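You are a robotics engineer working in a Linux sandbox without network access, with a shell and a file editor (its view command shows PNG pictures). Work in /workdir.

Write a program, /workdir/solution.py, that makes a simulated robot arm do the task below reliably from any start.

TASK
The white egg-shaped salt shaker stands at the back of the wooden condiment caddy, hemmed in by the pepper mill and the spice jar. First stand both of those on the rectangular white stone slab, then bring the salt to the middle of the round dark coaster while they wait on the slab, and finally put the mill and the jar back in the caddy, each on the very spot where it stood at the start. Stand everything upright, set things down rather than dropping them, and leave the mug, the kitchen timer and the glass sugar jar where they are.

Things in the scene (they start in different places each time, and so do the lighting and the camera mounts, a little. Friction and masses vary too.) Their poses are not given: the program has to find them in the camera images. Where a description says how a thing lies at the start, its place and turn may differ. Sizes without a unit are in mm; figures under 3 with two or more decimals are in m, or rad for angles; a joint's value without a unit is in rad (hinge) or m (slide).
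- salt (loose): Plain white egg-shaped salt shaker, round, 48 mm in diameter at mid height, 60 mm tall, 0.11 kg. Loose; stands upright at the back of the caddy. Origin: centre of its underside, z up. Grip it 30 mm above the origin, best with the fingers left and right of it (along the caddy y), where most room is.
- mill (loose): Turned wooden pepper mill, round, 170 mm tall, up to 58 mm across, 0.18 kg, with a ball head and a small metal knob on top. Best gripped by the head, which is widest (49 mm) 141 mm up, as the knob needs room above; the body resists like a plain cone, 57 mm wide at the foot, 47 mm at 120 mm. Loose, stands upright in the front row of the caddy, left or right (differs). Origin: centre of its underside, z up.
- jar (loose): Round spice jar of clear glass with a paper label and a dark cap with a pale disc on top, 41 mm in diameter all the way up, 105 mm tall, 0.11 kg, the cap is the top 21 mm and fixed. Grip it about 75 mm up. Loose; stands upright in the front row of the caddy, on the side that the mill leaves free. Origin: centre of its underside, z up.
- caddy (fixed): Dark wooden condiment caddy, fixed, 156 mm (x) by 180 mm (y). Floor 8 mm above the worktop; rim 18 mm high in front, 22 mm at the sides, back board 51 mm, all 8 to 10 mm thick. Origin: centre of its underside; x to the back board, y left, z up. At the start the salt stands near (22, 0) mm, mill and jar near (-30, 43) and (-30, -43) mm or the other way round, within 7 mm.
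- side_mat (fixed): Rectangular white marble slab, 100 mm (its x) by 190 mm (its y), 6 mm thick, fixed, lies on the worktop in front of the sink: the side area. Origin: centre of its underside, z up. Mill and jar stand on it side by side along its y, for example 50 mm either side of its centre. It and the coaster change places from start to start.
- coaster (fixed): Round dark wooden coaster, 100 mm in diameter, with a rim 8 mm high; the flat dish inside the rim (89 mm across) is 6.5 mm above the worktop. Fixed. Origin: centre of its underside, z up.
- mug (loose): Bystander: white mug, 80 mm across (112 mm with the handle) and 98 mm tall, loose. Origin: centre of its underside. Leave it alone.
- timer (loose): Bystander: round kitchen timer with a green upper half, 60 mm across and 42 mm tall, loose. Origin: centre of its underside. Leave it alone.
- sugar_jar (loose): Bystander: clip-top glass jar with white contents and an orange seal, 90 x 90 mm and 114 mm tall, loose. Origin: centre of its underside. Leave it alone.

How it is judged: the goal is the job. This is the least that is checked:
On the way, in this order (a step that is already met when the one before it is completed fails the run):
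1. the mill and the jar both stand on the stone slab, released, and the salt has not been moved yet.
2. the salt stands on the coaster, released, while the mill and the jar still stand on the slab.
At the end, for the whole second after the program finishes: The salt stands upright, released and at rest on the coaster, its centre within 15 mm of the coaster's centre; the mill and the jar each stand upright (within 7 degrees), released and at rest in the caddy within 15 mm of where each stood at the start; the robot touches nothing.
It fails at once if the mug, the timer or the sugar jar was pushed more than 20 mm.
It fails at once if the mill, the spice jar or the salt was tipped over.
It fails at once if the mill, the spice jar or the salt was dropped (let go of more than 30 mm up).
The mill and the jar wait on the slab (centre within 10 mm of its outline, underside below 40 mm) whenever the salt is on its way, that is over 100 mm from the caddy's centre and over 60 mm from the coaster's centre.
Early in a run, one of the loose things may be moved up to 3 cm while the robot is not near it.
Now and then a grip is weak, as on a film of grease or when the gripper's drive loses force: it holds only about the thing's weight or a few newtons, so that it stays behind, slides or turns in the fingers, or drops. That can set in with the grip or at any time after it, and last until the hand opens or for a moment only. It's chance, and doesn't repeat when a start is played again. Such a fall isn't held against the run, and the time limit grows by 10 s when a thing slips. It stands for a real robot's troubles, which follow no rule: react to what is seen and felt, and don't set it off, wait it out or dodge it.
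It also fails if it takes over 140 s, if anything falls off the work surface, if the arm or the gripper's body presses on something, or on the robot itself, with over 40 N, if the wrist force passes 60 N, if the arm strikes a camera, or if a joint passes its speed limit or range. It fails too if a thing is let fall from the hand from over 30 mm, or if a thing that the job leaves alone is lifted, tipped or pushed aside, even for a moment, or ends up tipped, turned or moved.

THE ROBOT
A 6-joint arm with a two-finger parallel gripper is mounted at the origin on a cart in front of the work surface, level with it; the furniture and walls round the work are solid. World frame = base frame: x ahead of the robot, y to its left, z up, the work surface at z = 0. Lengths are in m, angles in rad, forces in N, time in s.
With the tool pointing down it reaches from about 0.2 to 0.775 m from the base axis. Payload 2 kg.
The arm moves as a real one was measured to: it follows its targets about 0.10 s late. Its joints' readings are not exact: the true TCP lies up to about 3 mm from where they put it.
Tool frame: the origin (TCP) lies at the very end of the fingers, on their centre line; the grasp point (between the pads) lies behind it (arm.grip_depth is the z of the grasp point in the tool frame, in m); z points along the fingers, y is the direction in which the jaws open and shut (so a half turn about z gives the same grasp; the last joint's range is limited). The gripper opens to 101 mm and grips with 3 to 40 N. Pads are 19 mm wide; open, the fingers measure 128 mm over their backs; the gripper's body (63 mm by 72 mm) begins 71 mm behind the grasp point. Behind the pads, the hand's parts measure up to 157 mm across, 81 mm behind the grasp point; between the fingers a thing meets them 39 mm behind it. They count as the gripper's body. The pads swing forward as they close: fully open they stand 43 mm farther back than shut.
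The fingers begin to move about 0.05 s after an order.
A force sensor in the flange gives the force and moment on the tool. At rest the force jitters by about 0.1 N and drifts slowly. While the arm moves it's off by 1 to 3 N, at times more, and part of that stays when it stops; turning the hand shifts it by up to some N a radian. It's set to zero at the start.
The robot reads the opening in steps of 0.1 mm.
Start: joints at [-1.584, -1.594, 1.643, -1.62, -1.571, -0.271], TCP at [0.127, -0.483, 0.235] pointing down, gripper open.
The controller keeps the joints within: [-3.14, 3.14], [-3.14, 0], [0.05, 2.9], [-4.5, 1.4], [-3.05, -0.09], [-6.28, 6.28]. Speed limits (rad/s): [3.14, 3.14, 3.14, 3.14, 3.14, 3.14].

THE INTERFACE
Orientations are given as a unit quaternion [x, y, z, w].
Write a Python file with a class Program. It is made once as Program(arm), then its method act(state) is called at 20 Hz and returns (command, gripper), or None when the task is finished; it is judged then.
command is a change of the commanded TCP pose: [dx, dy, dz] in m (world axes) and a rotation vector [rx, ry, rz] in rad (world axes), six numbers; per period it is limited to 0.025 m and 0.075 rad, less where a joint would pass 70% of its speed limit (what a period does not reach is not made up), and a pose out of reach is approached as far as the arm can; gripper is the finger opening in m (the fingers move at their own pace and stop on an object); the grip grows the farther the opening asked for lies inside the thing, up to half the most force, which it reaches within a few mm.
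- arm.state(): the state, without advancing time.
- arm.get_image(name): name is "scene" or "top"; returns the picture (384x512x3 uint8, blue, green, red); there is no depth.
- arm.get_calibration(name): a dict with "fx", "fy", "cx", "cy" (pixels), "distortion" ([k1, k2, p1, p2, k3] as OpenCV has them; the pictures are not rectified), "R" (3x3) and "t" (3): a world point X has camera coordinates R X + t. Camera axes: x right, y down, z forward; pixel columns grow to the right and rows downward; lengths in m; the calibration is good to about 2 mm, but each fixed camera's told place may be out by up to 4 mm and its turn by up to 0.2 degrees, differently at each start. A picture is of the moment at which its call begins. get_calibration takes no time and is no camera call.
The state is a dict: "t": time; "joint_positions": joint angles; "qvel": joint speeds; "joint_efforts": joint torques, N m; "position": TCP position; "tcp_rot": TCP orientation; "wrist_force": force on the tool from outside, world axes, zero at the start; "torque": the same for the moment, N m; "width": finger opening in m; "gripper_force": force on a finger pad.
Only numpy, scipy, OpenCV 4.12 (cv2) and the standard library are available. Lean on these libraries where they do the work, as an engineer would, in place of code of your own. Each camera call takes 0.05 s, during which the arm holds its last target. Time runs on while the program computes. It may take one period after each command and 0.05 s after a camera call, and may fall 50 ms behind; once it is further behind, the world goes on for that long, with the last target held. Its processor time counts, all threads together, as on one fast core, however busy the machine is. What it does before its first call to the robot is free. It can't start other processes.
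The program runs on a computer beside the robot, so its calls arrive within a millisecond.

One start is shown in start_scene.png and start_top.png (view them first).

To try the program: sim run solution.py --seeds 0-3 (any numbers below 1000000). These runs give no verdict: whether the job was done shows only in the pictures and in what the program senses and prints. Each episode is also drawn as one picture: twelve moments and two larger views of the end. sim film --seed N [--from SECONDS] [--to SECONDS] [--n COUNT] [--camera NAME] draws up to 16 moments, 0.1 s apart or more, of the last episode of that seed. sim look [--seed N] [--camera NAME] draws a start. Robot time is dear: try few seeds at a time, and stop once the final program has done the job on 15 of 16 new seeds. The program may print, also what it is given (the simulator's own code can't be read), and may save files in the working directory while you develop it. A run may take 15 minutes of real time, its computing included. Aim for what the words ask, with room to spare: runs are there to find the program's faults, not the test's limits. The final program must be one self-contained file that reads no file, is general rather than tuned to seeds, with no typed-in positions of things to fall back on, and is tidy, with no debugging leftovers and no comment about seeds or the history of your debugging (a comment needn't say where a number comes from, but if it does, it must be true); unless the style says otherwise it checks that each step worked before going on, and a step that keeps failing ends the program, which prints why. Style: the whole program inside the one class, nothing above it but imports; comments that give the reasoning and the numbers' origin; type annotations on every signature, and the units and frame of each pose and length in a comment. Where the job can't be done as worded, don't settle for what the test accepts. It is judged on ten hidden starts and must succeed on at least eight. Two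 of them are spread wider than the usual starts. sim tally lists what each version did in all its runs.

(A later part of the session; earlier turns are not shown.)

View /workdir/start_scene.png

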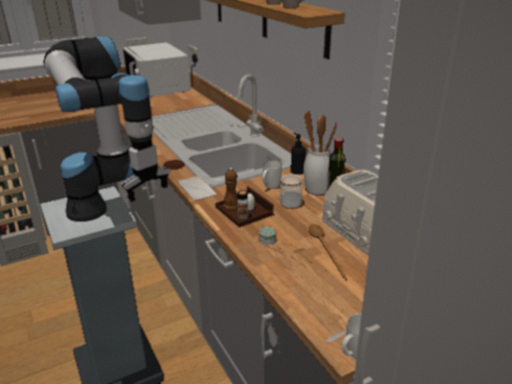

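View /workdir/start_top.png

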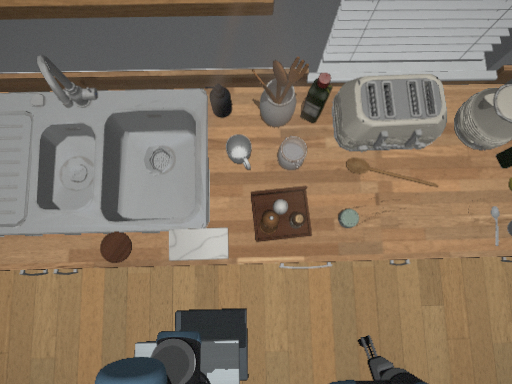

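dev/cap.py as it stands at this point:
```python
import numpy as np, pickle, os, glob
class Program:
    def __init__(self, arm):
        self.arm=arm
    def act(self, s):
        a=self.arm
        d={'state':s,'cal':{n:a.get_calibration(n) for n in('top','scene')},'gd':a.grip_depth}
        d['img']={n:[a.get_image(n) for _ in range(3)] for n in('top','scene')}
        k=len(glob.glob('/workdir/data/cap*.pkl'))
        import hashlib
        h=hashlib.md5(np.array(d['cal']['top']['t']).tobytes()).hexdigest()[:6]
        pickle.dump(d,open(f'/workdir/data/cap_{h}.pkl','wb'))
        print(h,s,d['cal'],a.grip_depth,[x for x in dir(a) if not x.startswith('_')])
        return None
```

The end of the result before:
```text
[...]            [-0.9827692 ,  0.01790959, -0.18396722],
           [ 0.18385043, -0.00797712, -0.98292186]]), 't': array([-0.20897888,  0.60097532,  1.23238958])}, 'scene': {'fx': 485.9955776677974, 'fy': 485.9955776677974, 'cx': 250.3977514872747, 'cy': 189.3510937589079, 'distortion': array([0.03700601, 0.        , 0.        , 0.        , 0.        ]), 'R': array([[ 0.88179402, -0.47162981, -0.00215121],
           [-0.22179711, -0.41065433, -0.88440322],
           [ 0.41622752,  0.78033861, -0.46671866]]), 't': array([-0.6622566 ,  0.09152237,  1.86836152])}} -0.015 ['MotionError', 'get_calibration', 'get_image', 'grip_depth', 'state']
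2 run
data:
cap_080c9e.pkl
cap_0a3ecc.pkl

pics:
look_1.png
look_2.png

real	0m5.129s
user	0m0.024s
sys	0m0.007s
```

```bash
cd /workdir; sed -i "s/print(h,s,.*/print(h)/" dev/cap.py; sim run dev/cap.py --seeds 2-23 | grep -v peaks | tr -d '\n' | sed 's/seed/\nseed/g' > dev/map.txt; cat dev/map.txt
python3 - <<'E'
import re,os
m={0:'080c9e',1:'0a3ecc'}
for l in open('dev/map.txt'):
    r=re.match(r'seed (\d+):.*printed:\s+(\w{6})',l)
    if r: m[int(r[1])]=r[2]
for k,v in m.items(): os.rename(f'data/cap_{v}.pkl',f'data/s{k}.pkl')
E
cat > dev/c.py <<'E'
import pickle,numpy as np,cv2
def load(k): return pickle.load(open(f'/workdir/data/s{k}.pkl','rb'))
def proj(c,X):
    X=np.asarray(X,float);p=X@c['R'].T+c['t'];u=p[...,:2]/p[...,2:];r=(u*u).sum(-1,keepdims=True)
    u=u*(1+c['distortion'][0]*r);return u*[c['fx'],c['fy']]+[c['cx'],c['cy']]
def tile(ims,n):
    while len(ims)%n: ims.append(ims[0]*0)
    return np.vstack([np.hstack(ims[i:i+n]) for i in range(0,len(ims),n)])
E
cd dev; python3 - <<'E'
from c import *
D=[load(k) for k in range(24)]
for n in('top','scene'):
    c=D[0]['cal'][n];print(-c['R'].T@c['t'])
    a=np.array(D[0]['img'][n],float);print(a.std(0).mean())
cv2.imwrite('../pics/a.png',tile([cv2.resize(d['img']['top'][0][110:300,60:420],None,fx=1.4,fy=1.4) for d in D],4))
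cv2.imwrite('../pics/b.png',tile([cv2.resize(d['img']['scene'][0][125:275,130:340],None,fx=2.2,fy=2.2) for d in D],4))
E
```

View /workdir/pics/a.png

View /workdir/pics/b.png

```text

seed 2: ran (1.6 s)  printed:    279045
seed 3: ran (1.6 s)  printed:    362f58
seed 4: ran (1.6 s)  printed:    d0c52c
seed 5: ran (1.6 s)  printed:    751ccc
seed 6: ran (1.6 s)  printed:    d0cc92
seed 7: ran (1.6 s)  printed:    ba83a3
seed 8: ran (1.6 s)  printed:    d26aba
seed 9: ran (1.6 s)  printed:    222f99
seed 10: ran (1.6 s)  printed:    2fad75
seed 11: ran (1.6 s)  printed:    0a296e
seed 12: ran (1.6 s)  printed:    1629f8
seed 13: ran (1.6 s)  printed:    c2ff17
seed 14: ran (1.6 s)  printed:    aa4c6e
seed 15: ran (1.6 s)  printed:    cd5d6e
seed 16: ran (1.6 s)  printed:    6e0cbc
seed 17: ran (1.6 s)  printed:    04c905
seed 18: ran (1.6 s)  printed:    5b3ab9
seed 19: ran (1.6 s)  printed:    ce3e48
seed 20: ran (1.6 s)  printed:    05c4f8
seed 21: ran (1.6 s)  printed:    fc5369
seed 22: ran (1.6 s)  printed:    3e9152
seed 23: ran (1.6 s)  printed:    71b5c222 run[ 0.35780942 -0.19842545  1.32574841]
1.1681836694893042
[-0.18869604 -1.75051116  0.94693264]
0.8388893906799219
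```

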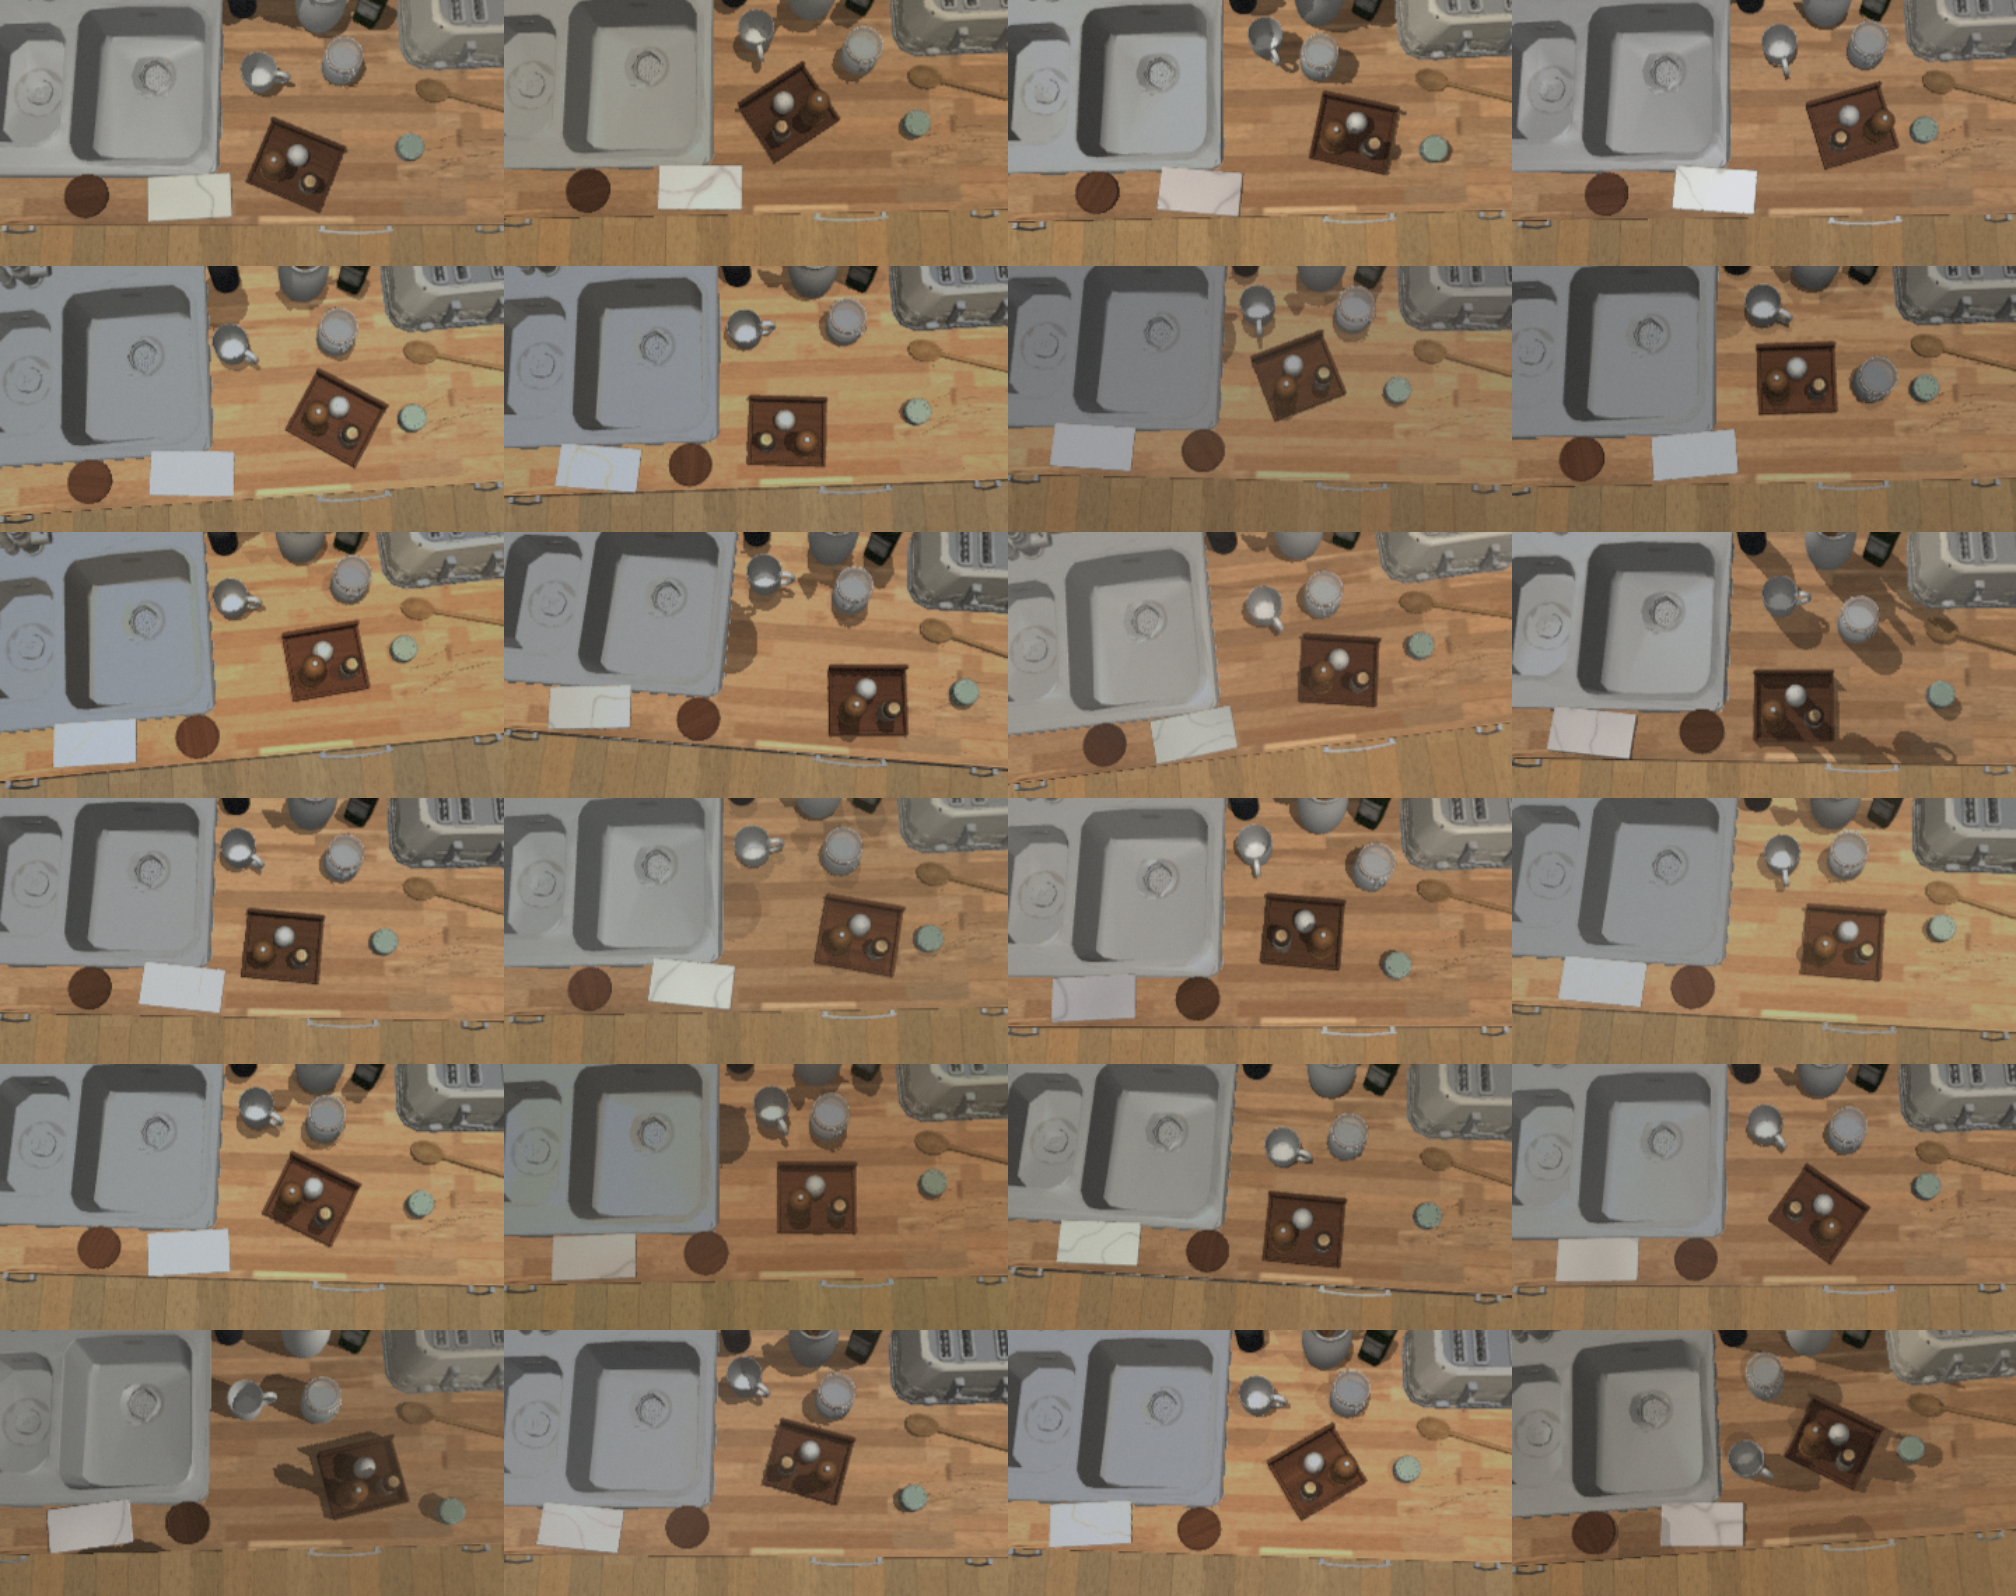

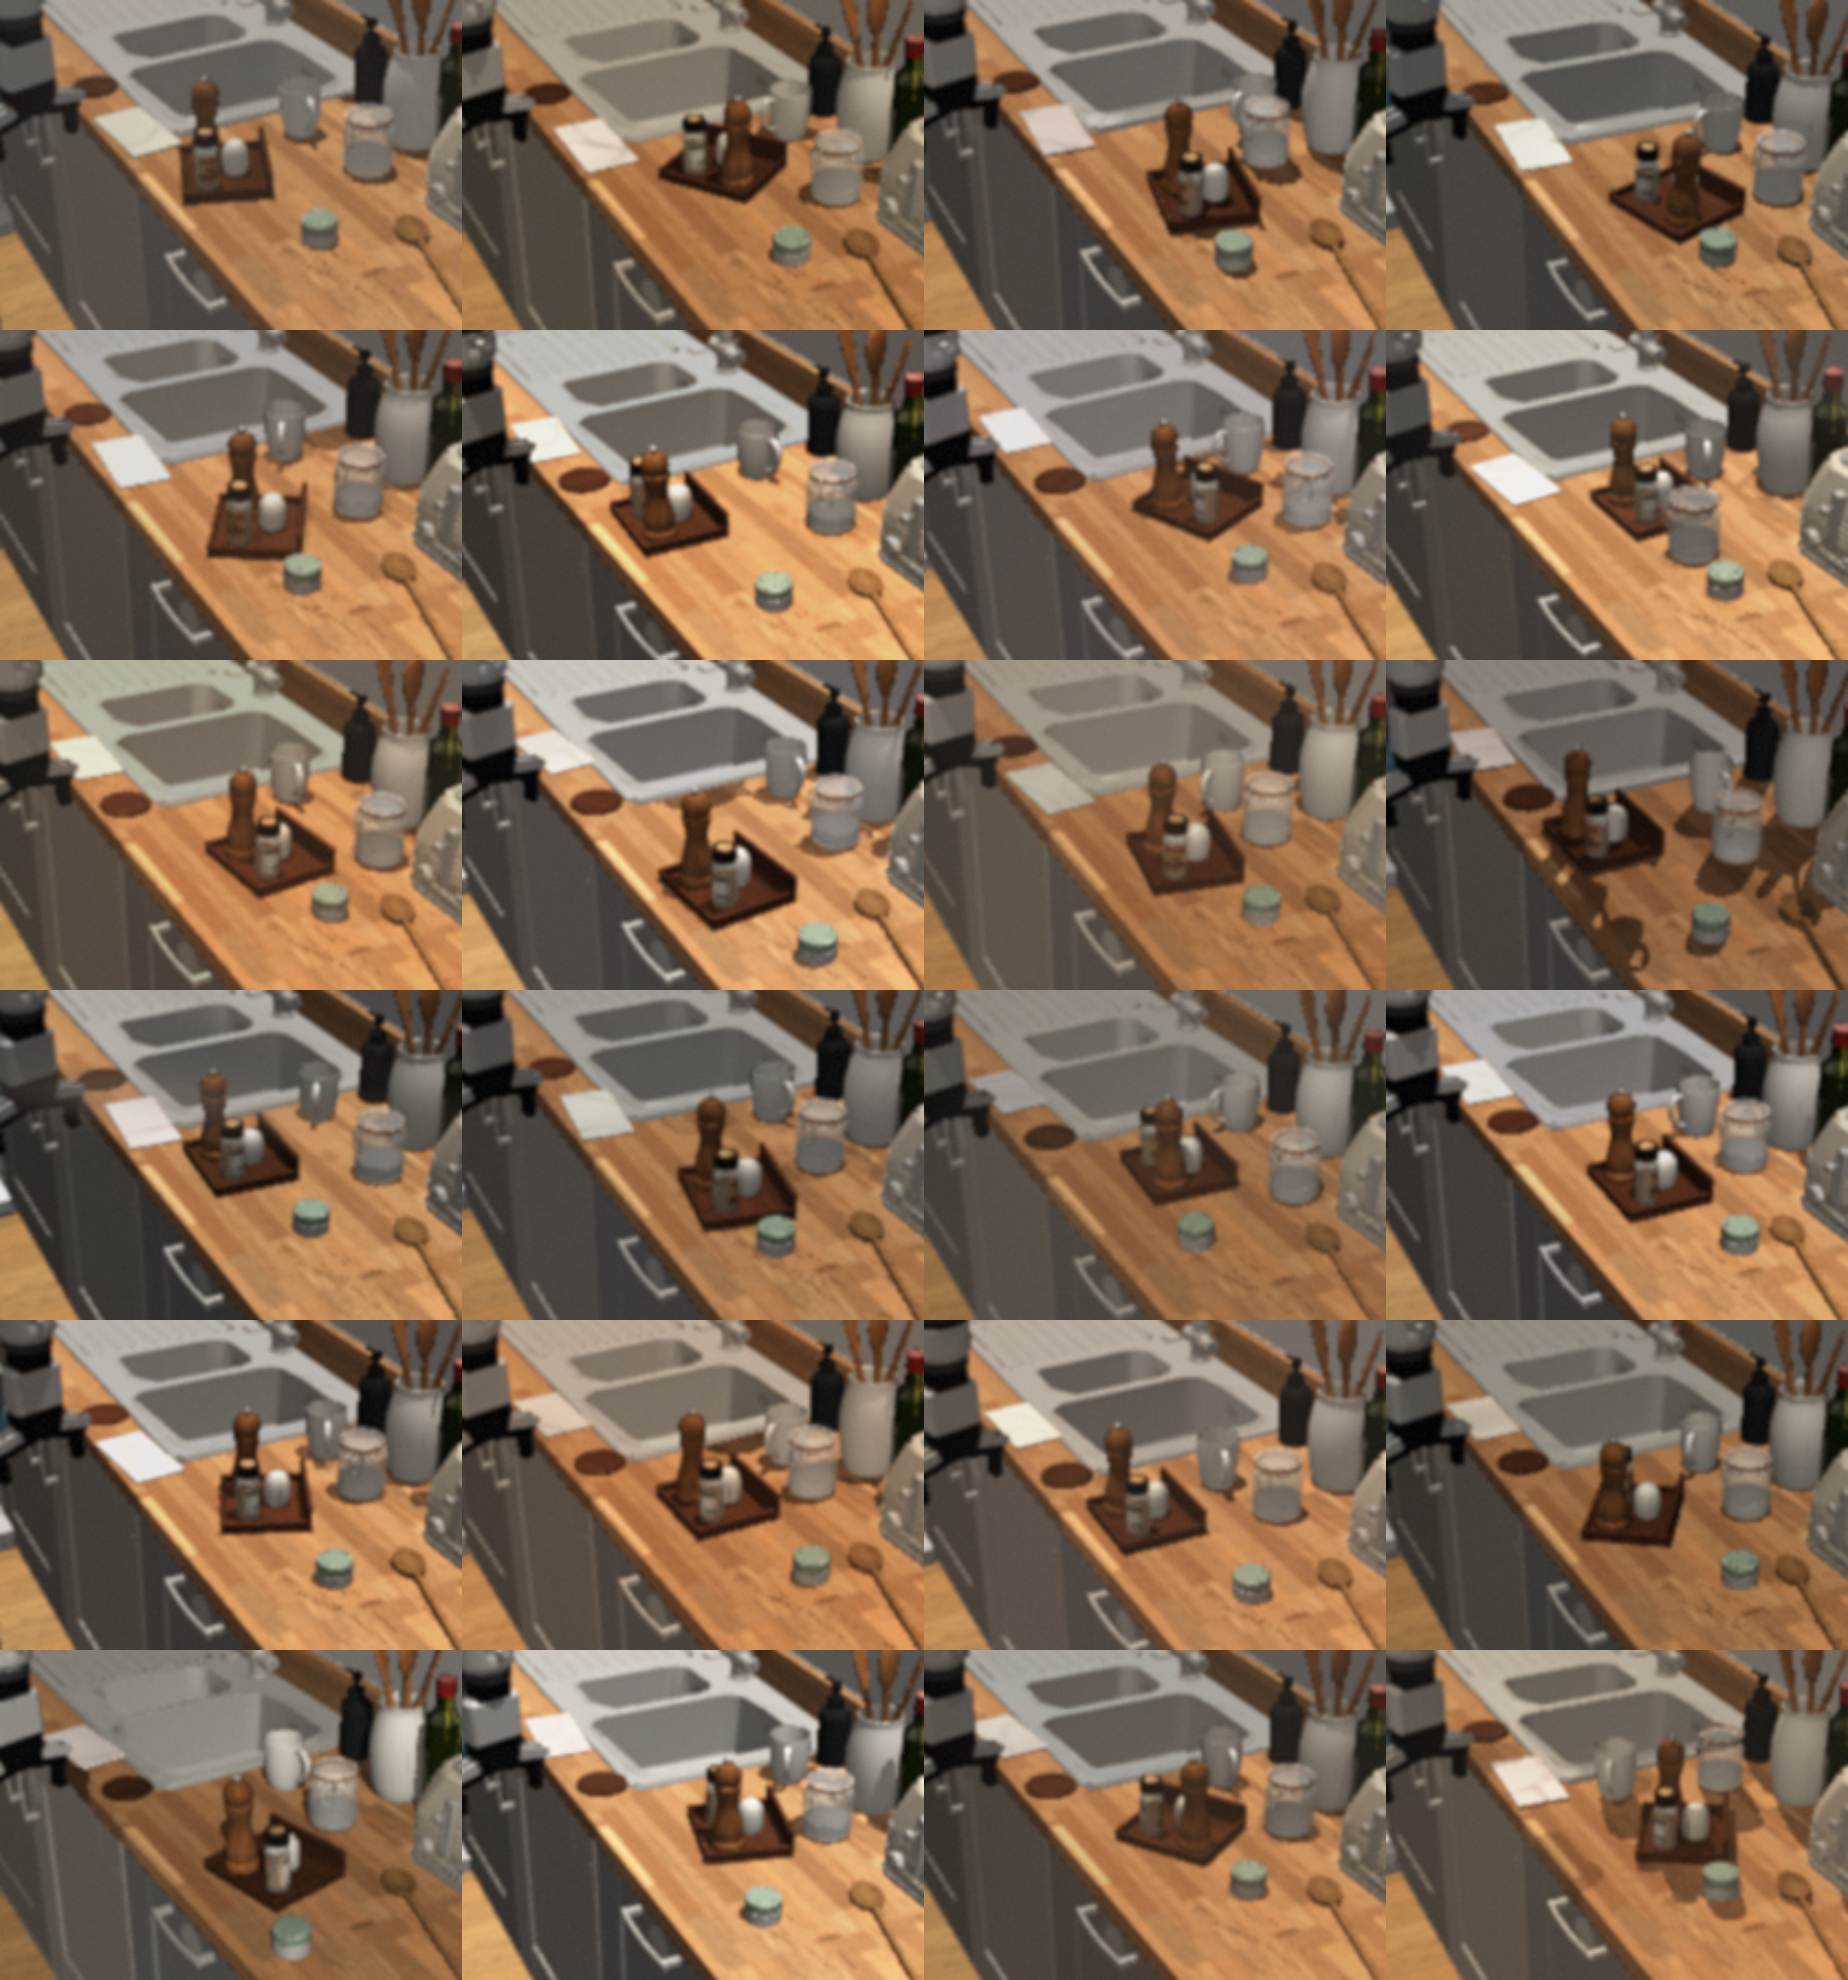

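```bash
cd /workdir/dev; cat >> c.py <<'E'
def ortho(c,img,x0,x1,y0,y1,z,res):
    xs=np.arange(x1,x0,-res);ys=np.arange(y1,y0,-res)
    X,Y=np.meshgrid(xs,ys,indexing='ij');p=proj(c,np.dstack([X,Y,X*0+z])).astype(np.float32)
    return cv2.remap(img,p[...,0],p[...,1],cv2.INTER_CUBIC)
E
python3 - <<'E'
from c import *
D=[load(k) for k in range(24)]
T=[];S=[]
for d in D:
    im=np.mean(d['img']['top'],0).astype(np.uint8)
    g=cv2.blur(im[...,2].astype(float)+im[...,1],(45,45))[170:260,220:350];v,u=np.unravel_index(g.argmin(),g.shape);v+=170;u+=220
    T.append(cv2.resize((255*(im[v-40:v+40,u-40:u+40]/255)**.7).astype(np.uint8),None,fx=6,fy=6,interpolation=cv2.INTER_CUBIC))
cv2.imwrite('../pics/a.png',tile([T[k] for k in(0,1,2,3,6,9,11,13,14,17,19,20,22,23,10,18)],4))
o=ortho(D[0]['cal']['top'],D[0]['img']['top'][0],0.2,1.1,-.8,.7,0,.001)
for x in np.arange(.2,1.1,.1): cv2.line(o,(0,int((1.1-x)*1000)),(20,int((1.1-x)*1000)),(0,255,0));cv2.putText(o,'%.1f'%x,(20,int((1.1-x)*1000)),0,.5,(0,255,0))
for y in np.arange(-.8,.7,.1): cv2.putText(o,'|%.1f'%y,(int((.7-y)*1000),880),0,.5,(0,255,0))
cv2.imwrite('../pics/b.png',o)
E
```

View /workdir/pics/a.png

View /workdir/pics/b.png

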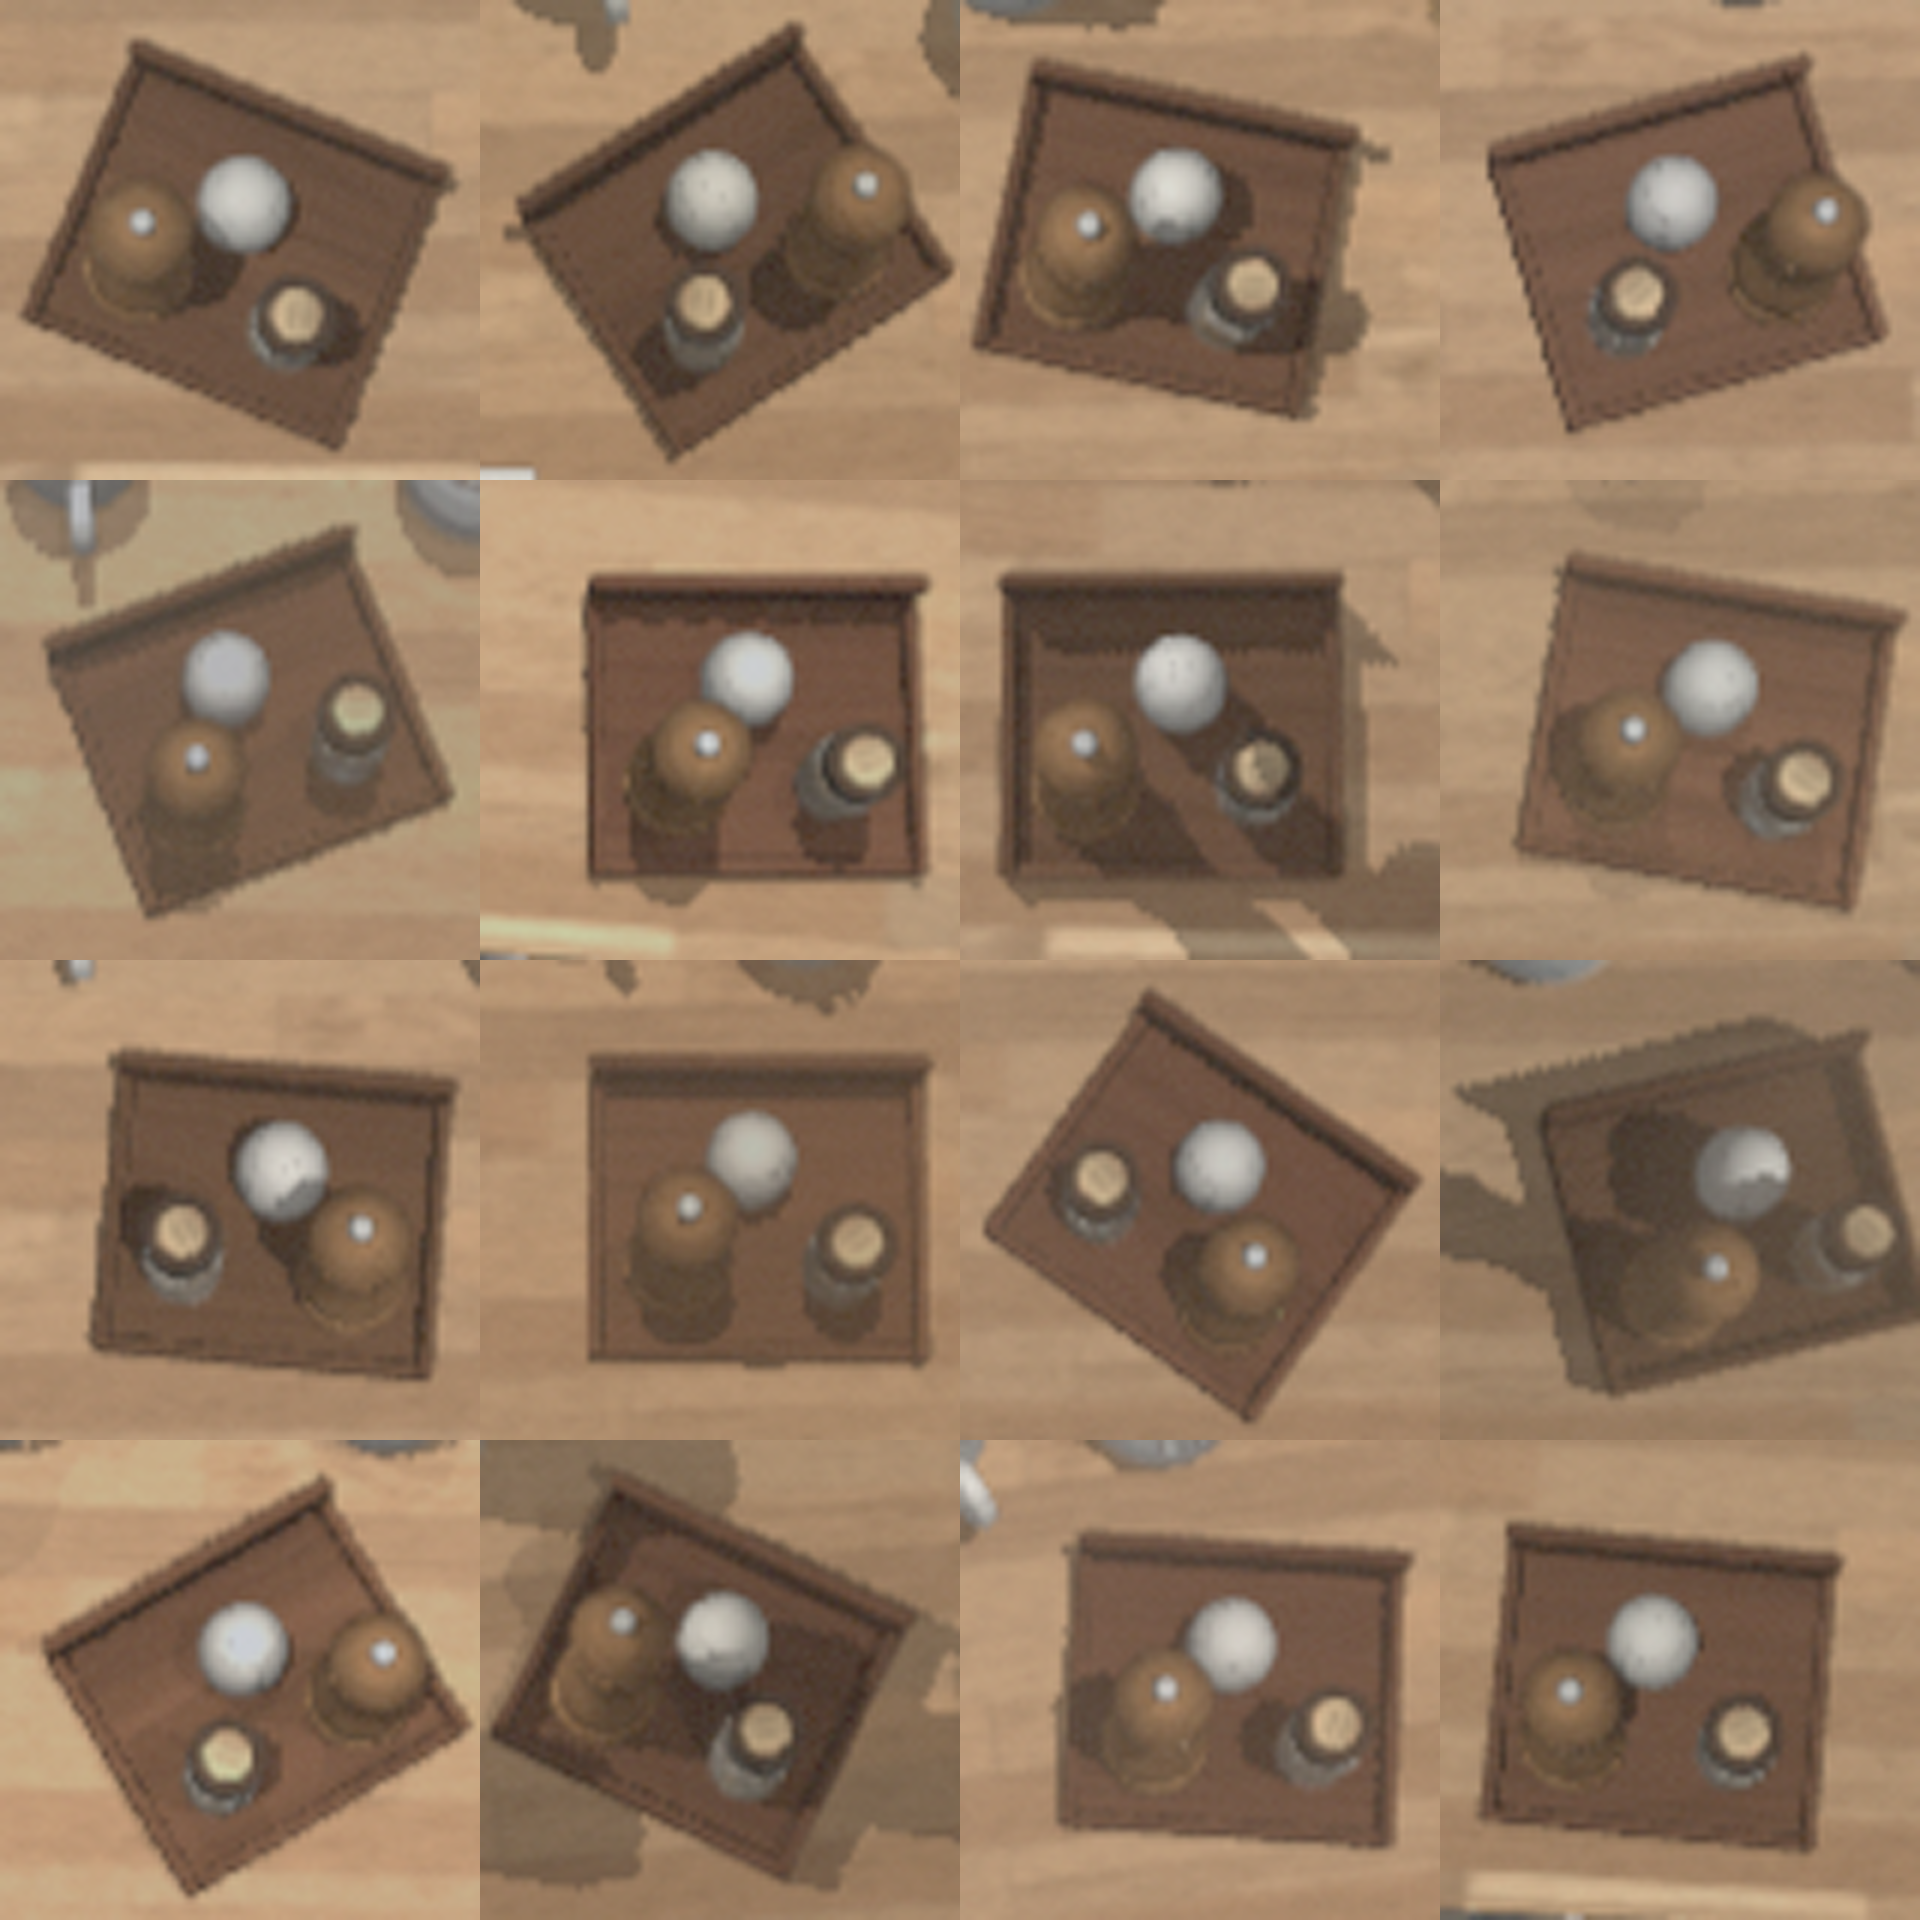

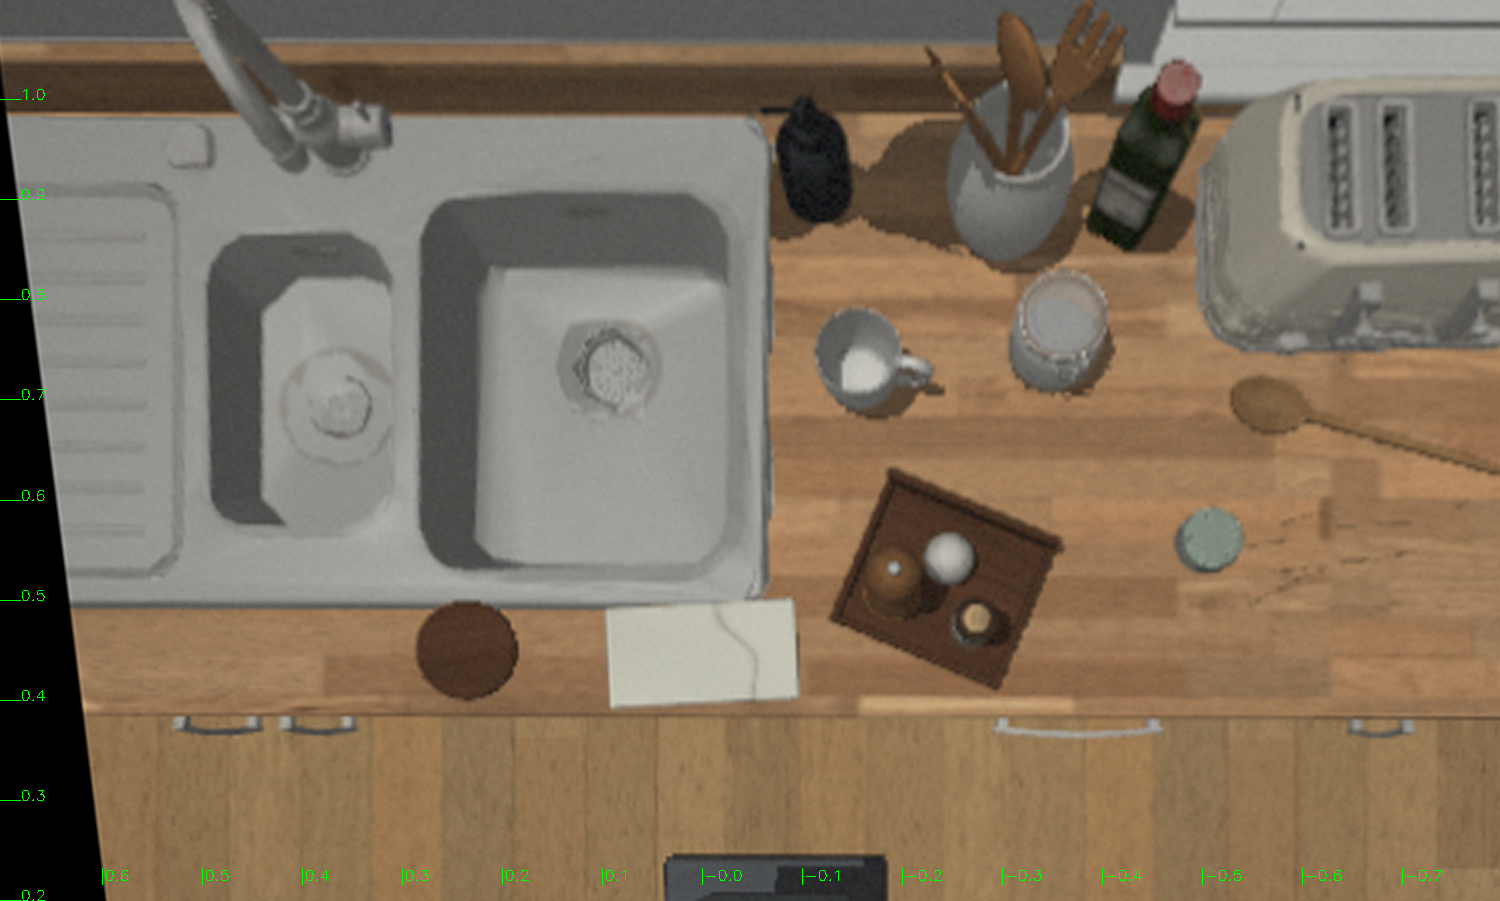

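```bash
cd /workdir/dev; cat > per.py <<'E'
import cv2, numpy as np
from scipy import ndimage, optimize
class P:
    def __init__(s,cal): s.cal=cal
    def project(s,X,name='top'):
        c=s.cal[name];p=X@c['R'].T+c['t'];u=p[...,:2]/p[...,2:];r=(u*u).sum(-1,keepdims=True)
        return u*(1+c['distortion'][0]*r)*[c['fx'],c['fy']]+[c['cx'],c['cy']]
    def plan(s,img,lo,hi,z,res):
        g=np.stack(np.meshgrid(np.arange(lo[0],hi[0],res),np.arange(lo[1],hi[1],res),[z],indexing='ij'),-1)[:,:,0]
        return cv2.remap(img,s.project(g).astype(np.float32),None,cv2.INTER_CUBIC,borderMode=cv2.BORDER_REPLICATE),g[...,:2]
    @staticmethod
    def ring(r,z,sign=1,n=32):
        a=np.linspace(0,2*np.pi,n,endpoint=False);c,sn=np.cos(a),np.sin(a)
        return np.c_[r*c,r*sn,np.full(n,z),sign*c,sign*sn]
    @staticmethod
    def box(lx,ly,zs):
        t=np.linspace(-.46,.46,20);o=np.ones(20)
        return np.vstack([np.c_[-lx/2*o,ly*t,zs[0]*o,-o,0*o],np.c_[lx*t,ly/2*o,zs[1]*o,0*o,o],np.c_[lx*t,-ly/2*o,zs[1]*o,0*o,-o],np.c_[lx/2*o,ly*t,zs[2]*o,o,0*o]])
    @staticmethod
    def turn(m,a):
        R=np.array([[np.cos(a),np.sin(a)],[-np.sin(a),np.cos(a)]])
        return np.c_[m[:,:2]@R,m[:,2],m[:,3:]@R]
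    def match(s,f,m,lo,hi,yaws,res,sat,name='top'):
        pad=np.hypot(m[:,0],m[:,1]).max()+res;k=int(np.ceil(pad/res))
        pl,g=s.plan(f,np.array(lo)-k*res,np.array(hi)+k*res,m[:,2].mean(),res)
        pl=cv2.GaussianBlur(pl,(0,0),1.0)
        G=-np.dstack(np.gradient(pl,res))*.006
        G/=np.sqrt((G*G).sum(-1,keepdims=True)+sat**2)
        best=(-9,)
        for a in yaws:
            t=s.turn(m,a);K=np.zeros((2*k+1,2*k+1,2),np.float32);ij=np.rint(t[:,:2]/res).astype(int)+k
            np.add.at(K,(ij[:,0],ij[:,1]),t[:,3:]/len(m))
            sc=cv2.matchTemplate(G.astype(np.float32),K,cv2.TM_CCORR)
            _,v,_,(j,i)=cv2.minMaxLoc(sc)
            if v>best[0]: best=(v,*g[i+k,j+k],a)
        return s.refine(f,m,np.array(best[1:]),sat,len(yaws)>1)
    def refine(s,f,m,p0,sat,rot,name='top'):
        def cost(d):
            t=s.turn(m,p0[2]+(d[2]*10 if rot else 0));X=t[:,:3]+[p0[0]+d[0],p0[1]+d[1],0];n=np.c_[t[:,3:],0*t[:,0]]*.003
            uv=s.project(np.stack([X-n,X+n]),name)
            v=ndimage.map_coordinates(f,[uv[...,1],uv[...,0]],order=1,mode='nearest');c=v[0]-v[1]
            return -np.mean(c/np.hypot(c,sat))
        n=3 if rot else 2
        r=optimize.minimize(cost,np.zeros(n),method='Nelder-Mead',options=dict(initial_simplex=np.vstack([np.zeros(n),.002*np.eye(n)]),xatol=1e-4,fatol=1e-3))
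        return p0+[r.x[0],r.x[1],r.x[2]*10 if rot else 0],-r.fun
E
cat > t1.py <<'E'
from c import *
from per import P
import time
T=[]
for k in range(24):
    d=load(k);p=P(d['cal']);im=np.mean(d['img']['top'],0).astype(np.float32);L=np.log(im+8);B,G,R=L.transpose(2,0,1)
    t0=time.time()
    dark=np.ascontiguousarray(2*(R-G)-G);white=np.ascontiguousarray(1.5*B-R)
    lo,hi=(.3,-.65),(.8,.6)
    yaws=np.radians(np.arange(-75,76,4))
    M={};O={}
    M['cad']=p.box(.156,.18,(.004,.015,.051));O['cad']=p.match(dark,M['cad'],lo,hi,yaws,.004,.3)
    M['slab']=p.box(.1,.19,(.004,)*3);O['slab']=p.match(white,M['slab'],lo,hi,yaws,.004,.2)
    M['co']=p.ring(.05,.006);O['co']=p.match(dark,M['co'],lo,hi,[0],.004,.5)
    c=O['cad'][0][:2];lo,hi=c-.1,c+.1
    M['mill']=p.ring(.006,.176,n=16);O['mill']=p.match(B.copy(),M['mill'],lo,hi,[0],.0015,1.)
    M['jar']=p.ring(.014,.113);O['jar']=p.match(R.copy(),M['jar'],lo,hi,[0],.0015,.6)
    M['salt']=p.ring(.024,.038);O['salt']=p.match(B.copy(),M['salt'],lo,hi,[0],.0015,.8)
    a=O['cad'][0][2];Rm=np.array([[np.cos(a),-np.sin(a)],[np.sin(a),np.cos(a)]])
    print(k,'%.2fs'%(time.time()-t0),*['%s %s %.2f'%(n,np.round(O[n][0]*[1000,1000,57.3]).astype(int),O[n][1]) for n in('cad','slab','co')],*['%s %s %.2f'%(n,np.round((O[n][0][:2]-c)@Rm*1000).astype(int),O[n][1]) for n in('mill','jar','salt')])
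    row=[]
    for cam,(u0,v0,u1,v1) in(('top',(80,150,350,290)),('scene',(140,140,310,280))):
        v=cv2.resize(d['img'][cam][0][v0:v1,u0:u1],None,fx=2.2,fy=2.2,interpolation=cv2.INTER_CUBIC)
        for n in M:
            t=p.turn(M[n],O[n][0][2])[:,:3]+[*O[n][0][:2],0]
            for u in (p.project(t,cam)-[u0,v0]+.5)*2.2-.5: v[int(round(u[1]))%v.shape[0],int(round(u[0]))%v.shape[1]]=(0,255,0)
        row.append(v)
    T.append(np.hstack(row))
cv2.imwrite('../pics/a.png',tile([T[k] for k in(0,1,6,7,9,11,14,17,20,23)],2))
E
python3 t1.py
```

View /workdir/pics/a.png

```text
0 0.47s cad [ 516 -243  -23] 0.93 slab [445  -2   3] 0.84 co [450 231   0] 0.86 mill [-25  43] 0.67 jar [-32 -41] 0.79 salt [20  5] 0.74
1 0.50s cad [ 607 -239   32] 0.86 slab [440 -35  -1] 0.92 co [439 218   0] 0.86 mill [-33 -49] 0.67 jar [-30  41] 0.80 salt [23  0] 0.70
2 0.52s cad [ 568 -373  -14] 0.90 slab [443 -12  -5] 0.85 co [448 225   0] 0.86 mill [-30  48] 0.69 jar [-29 -41] 0.80 salt [22  1] 0.70
3 0.49s cad [ 587 -360   15] 0.85 slab [443 -40  -4] 0.90 co [438 211   0] 0.84 mill [-23 -46] 0.67 jar [-29  46] 0.79 salt [23  4] 0.65
4 0.47s cad [ 542 -351  -33] 0.95 slab [442 -19  -4] 0.90 co [441 212   0] 0.88 mill [-31  40] 0.69 jar [-28 -43] 0.77 salt [24  7] 0.68
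5 0.50s cad [ 505 -226   -4] 0.93 slab [437 213  -6] 0.92 co [438   0   0] 0.88 mill [-35 -41] 0.69 jar [-30  44] 0.78 salt [24  4] 0.71
6 0.54s cad [ 623 -254   23] 0.90 slab [447 221  -2] 0.85 co [445 -37   0] 0.81 mill [-35  45] 0.64 jar [-31 -45] 0.70 salt [26  4] 0.61
7 0.55s cad [ 615 -254    1] 0.94 slab [446 -21   5] 0.91 co [442 230   0] 0.86 mill [-25  47] 0.68 jar [-32 -43] 0.79 salt [23  0] 0.68
8 0.53s cad [ 581 -332    4] 0.94 slab [444 213  -2] 0.87 co [438 -22   0] 0.90 mill [-28  39] 0.68 jar [-32 -44] 0.78 salt [23  2] 0.57
9 0.50s cad [ 513 -407    4] 0.95 slab [450 235   5] 0.85 co [444 -21   0] 0.88 mill [-25  46] 0.69 jar [-28 -42] 0.80 salt [27  4] 0.69
10 0.52s cad [ 547 -353  -11] 0.90 slab [441   0   5] 0.89 co [444 206   0] 0.78 mill [-26  43] 0.66 jar [-28 -45] 0.76 salt [25  2] 0.67
11 0.51s cad [ 499 -224    1] 0.87 slab [432 231  -4] 0.88 co [441 -17   0] 0.85 mill [-26  43] 0.68 jar [-32 -42] 0.76 salt [21 -5] 0.74
12 0.50s cad [ 542 -235   -5] 0.93 slab [446  -4  -5] 0.89 co [443 210   0] 0.86 mill [-33  39] 0.68 jar [-28 -42] 0.80 salt [22 -2] 0.70
13 0.48s cad [ 549 -385  -11] 0.89 slab [447  -1  -6] 0.84 co [442 233   0] 0.77 mill [-29  48] 0.67 jar [-29 -41] 0.74 salt [23  3] 0.64
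14 0.49s cad [ 589 -250   -5] 0.91 slab [440 224   3] 0.83 co [441 -12   0] 0.86 mill [-31 -42] 0.67 jar [-29  45] 0.80 salt [23 -3] 0.71
15 0.51s cad [ 557 -333   -2] 0.90 slab [441 208  -2] 0.87 co [441   2   0] 0.83 mill [-29  48] 0.64 jar [-27 -44] 0.71 salt [25 -8] 0.63
16 0.51s cad [ 565 -292  -24] 0.93 slab [436 -11   5] 0.96 co [442 197   0] 0.87 mill [-28  40] 0.68 jar [-31 -43] 0.79 salt [24  6] 0.66
17 0.54s cad [ 559 -290   -2] 0.88 slab [435 215   1] 0.85 co [441 -38   0] 0.78 mill [-22  41] 0.65 jar [-29 -43] 0.73 salt [27  4] 0.59
18 0.52s cad [ 502 -252   -2] 0.92 slab [447 223   2] 0.83 co [444 -32   0] 0.85 mill [-24  45] 0.66 jar [-30 -42] 0.79 salt [23  7] 0.70
19 0.53s cad [ 544 -282  -36] 0.93 slab [440 230   1] 0.80 co [443   1   0] 0.79 mill [-27 -44] 0.67 jar [-30  43] 0.76 salt [23  2] 0.69
20 0.53s cad [ 538 -430   12] 0.79 slab [438 198   6] 0.88 co [443 -25   0] 0.85 mill [-37  44] 0.63 jar [-32 -45] 0.64 salt [19 -6] 0.54
21 0.52s cad [ 602 -288  -15] 0.88 slab [446 240  -5] 0.83 co [450  -8   0] 0.79 mill [-31 -43] 0.68 jar [-30  44] 0.74 salt [23  3] 0.61
22 0.53s cad [ 576 -289   32] 0.93 slab [441 235   4] 0.88 co [438 -19   0] 0.89 mill [-33 -42] 0.68 jar [-32  43] 0.79 salt [21 -3] 0.72
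23 0.51s cad [ 612 -340  -31] 0.89 slab [446 -23  -2] 0.84 co [447 227   0] 0.81 mill [-26  43] 0.67 jar [-29 -44] 0.80 salt [22 -2] 0.68
```

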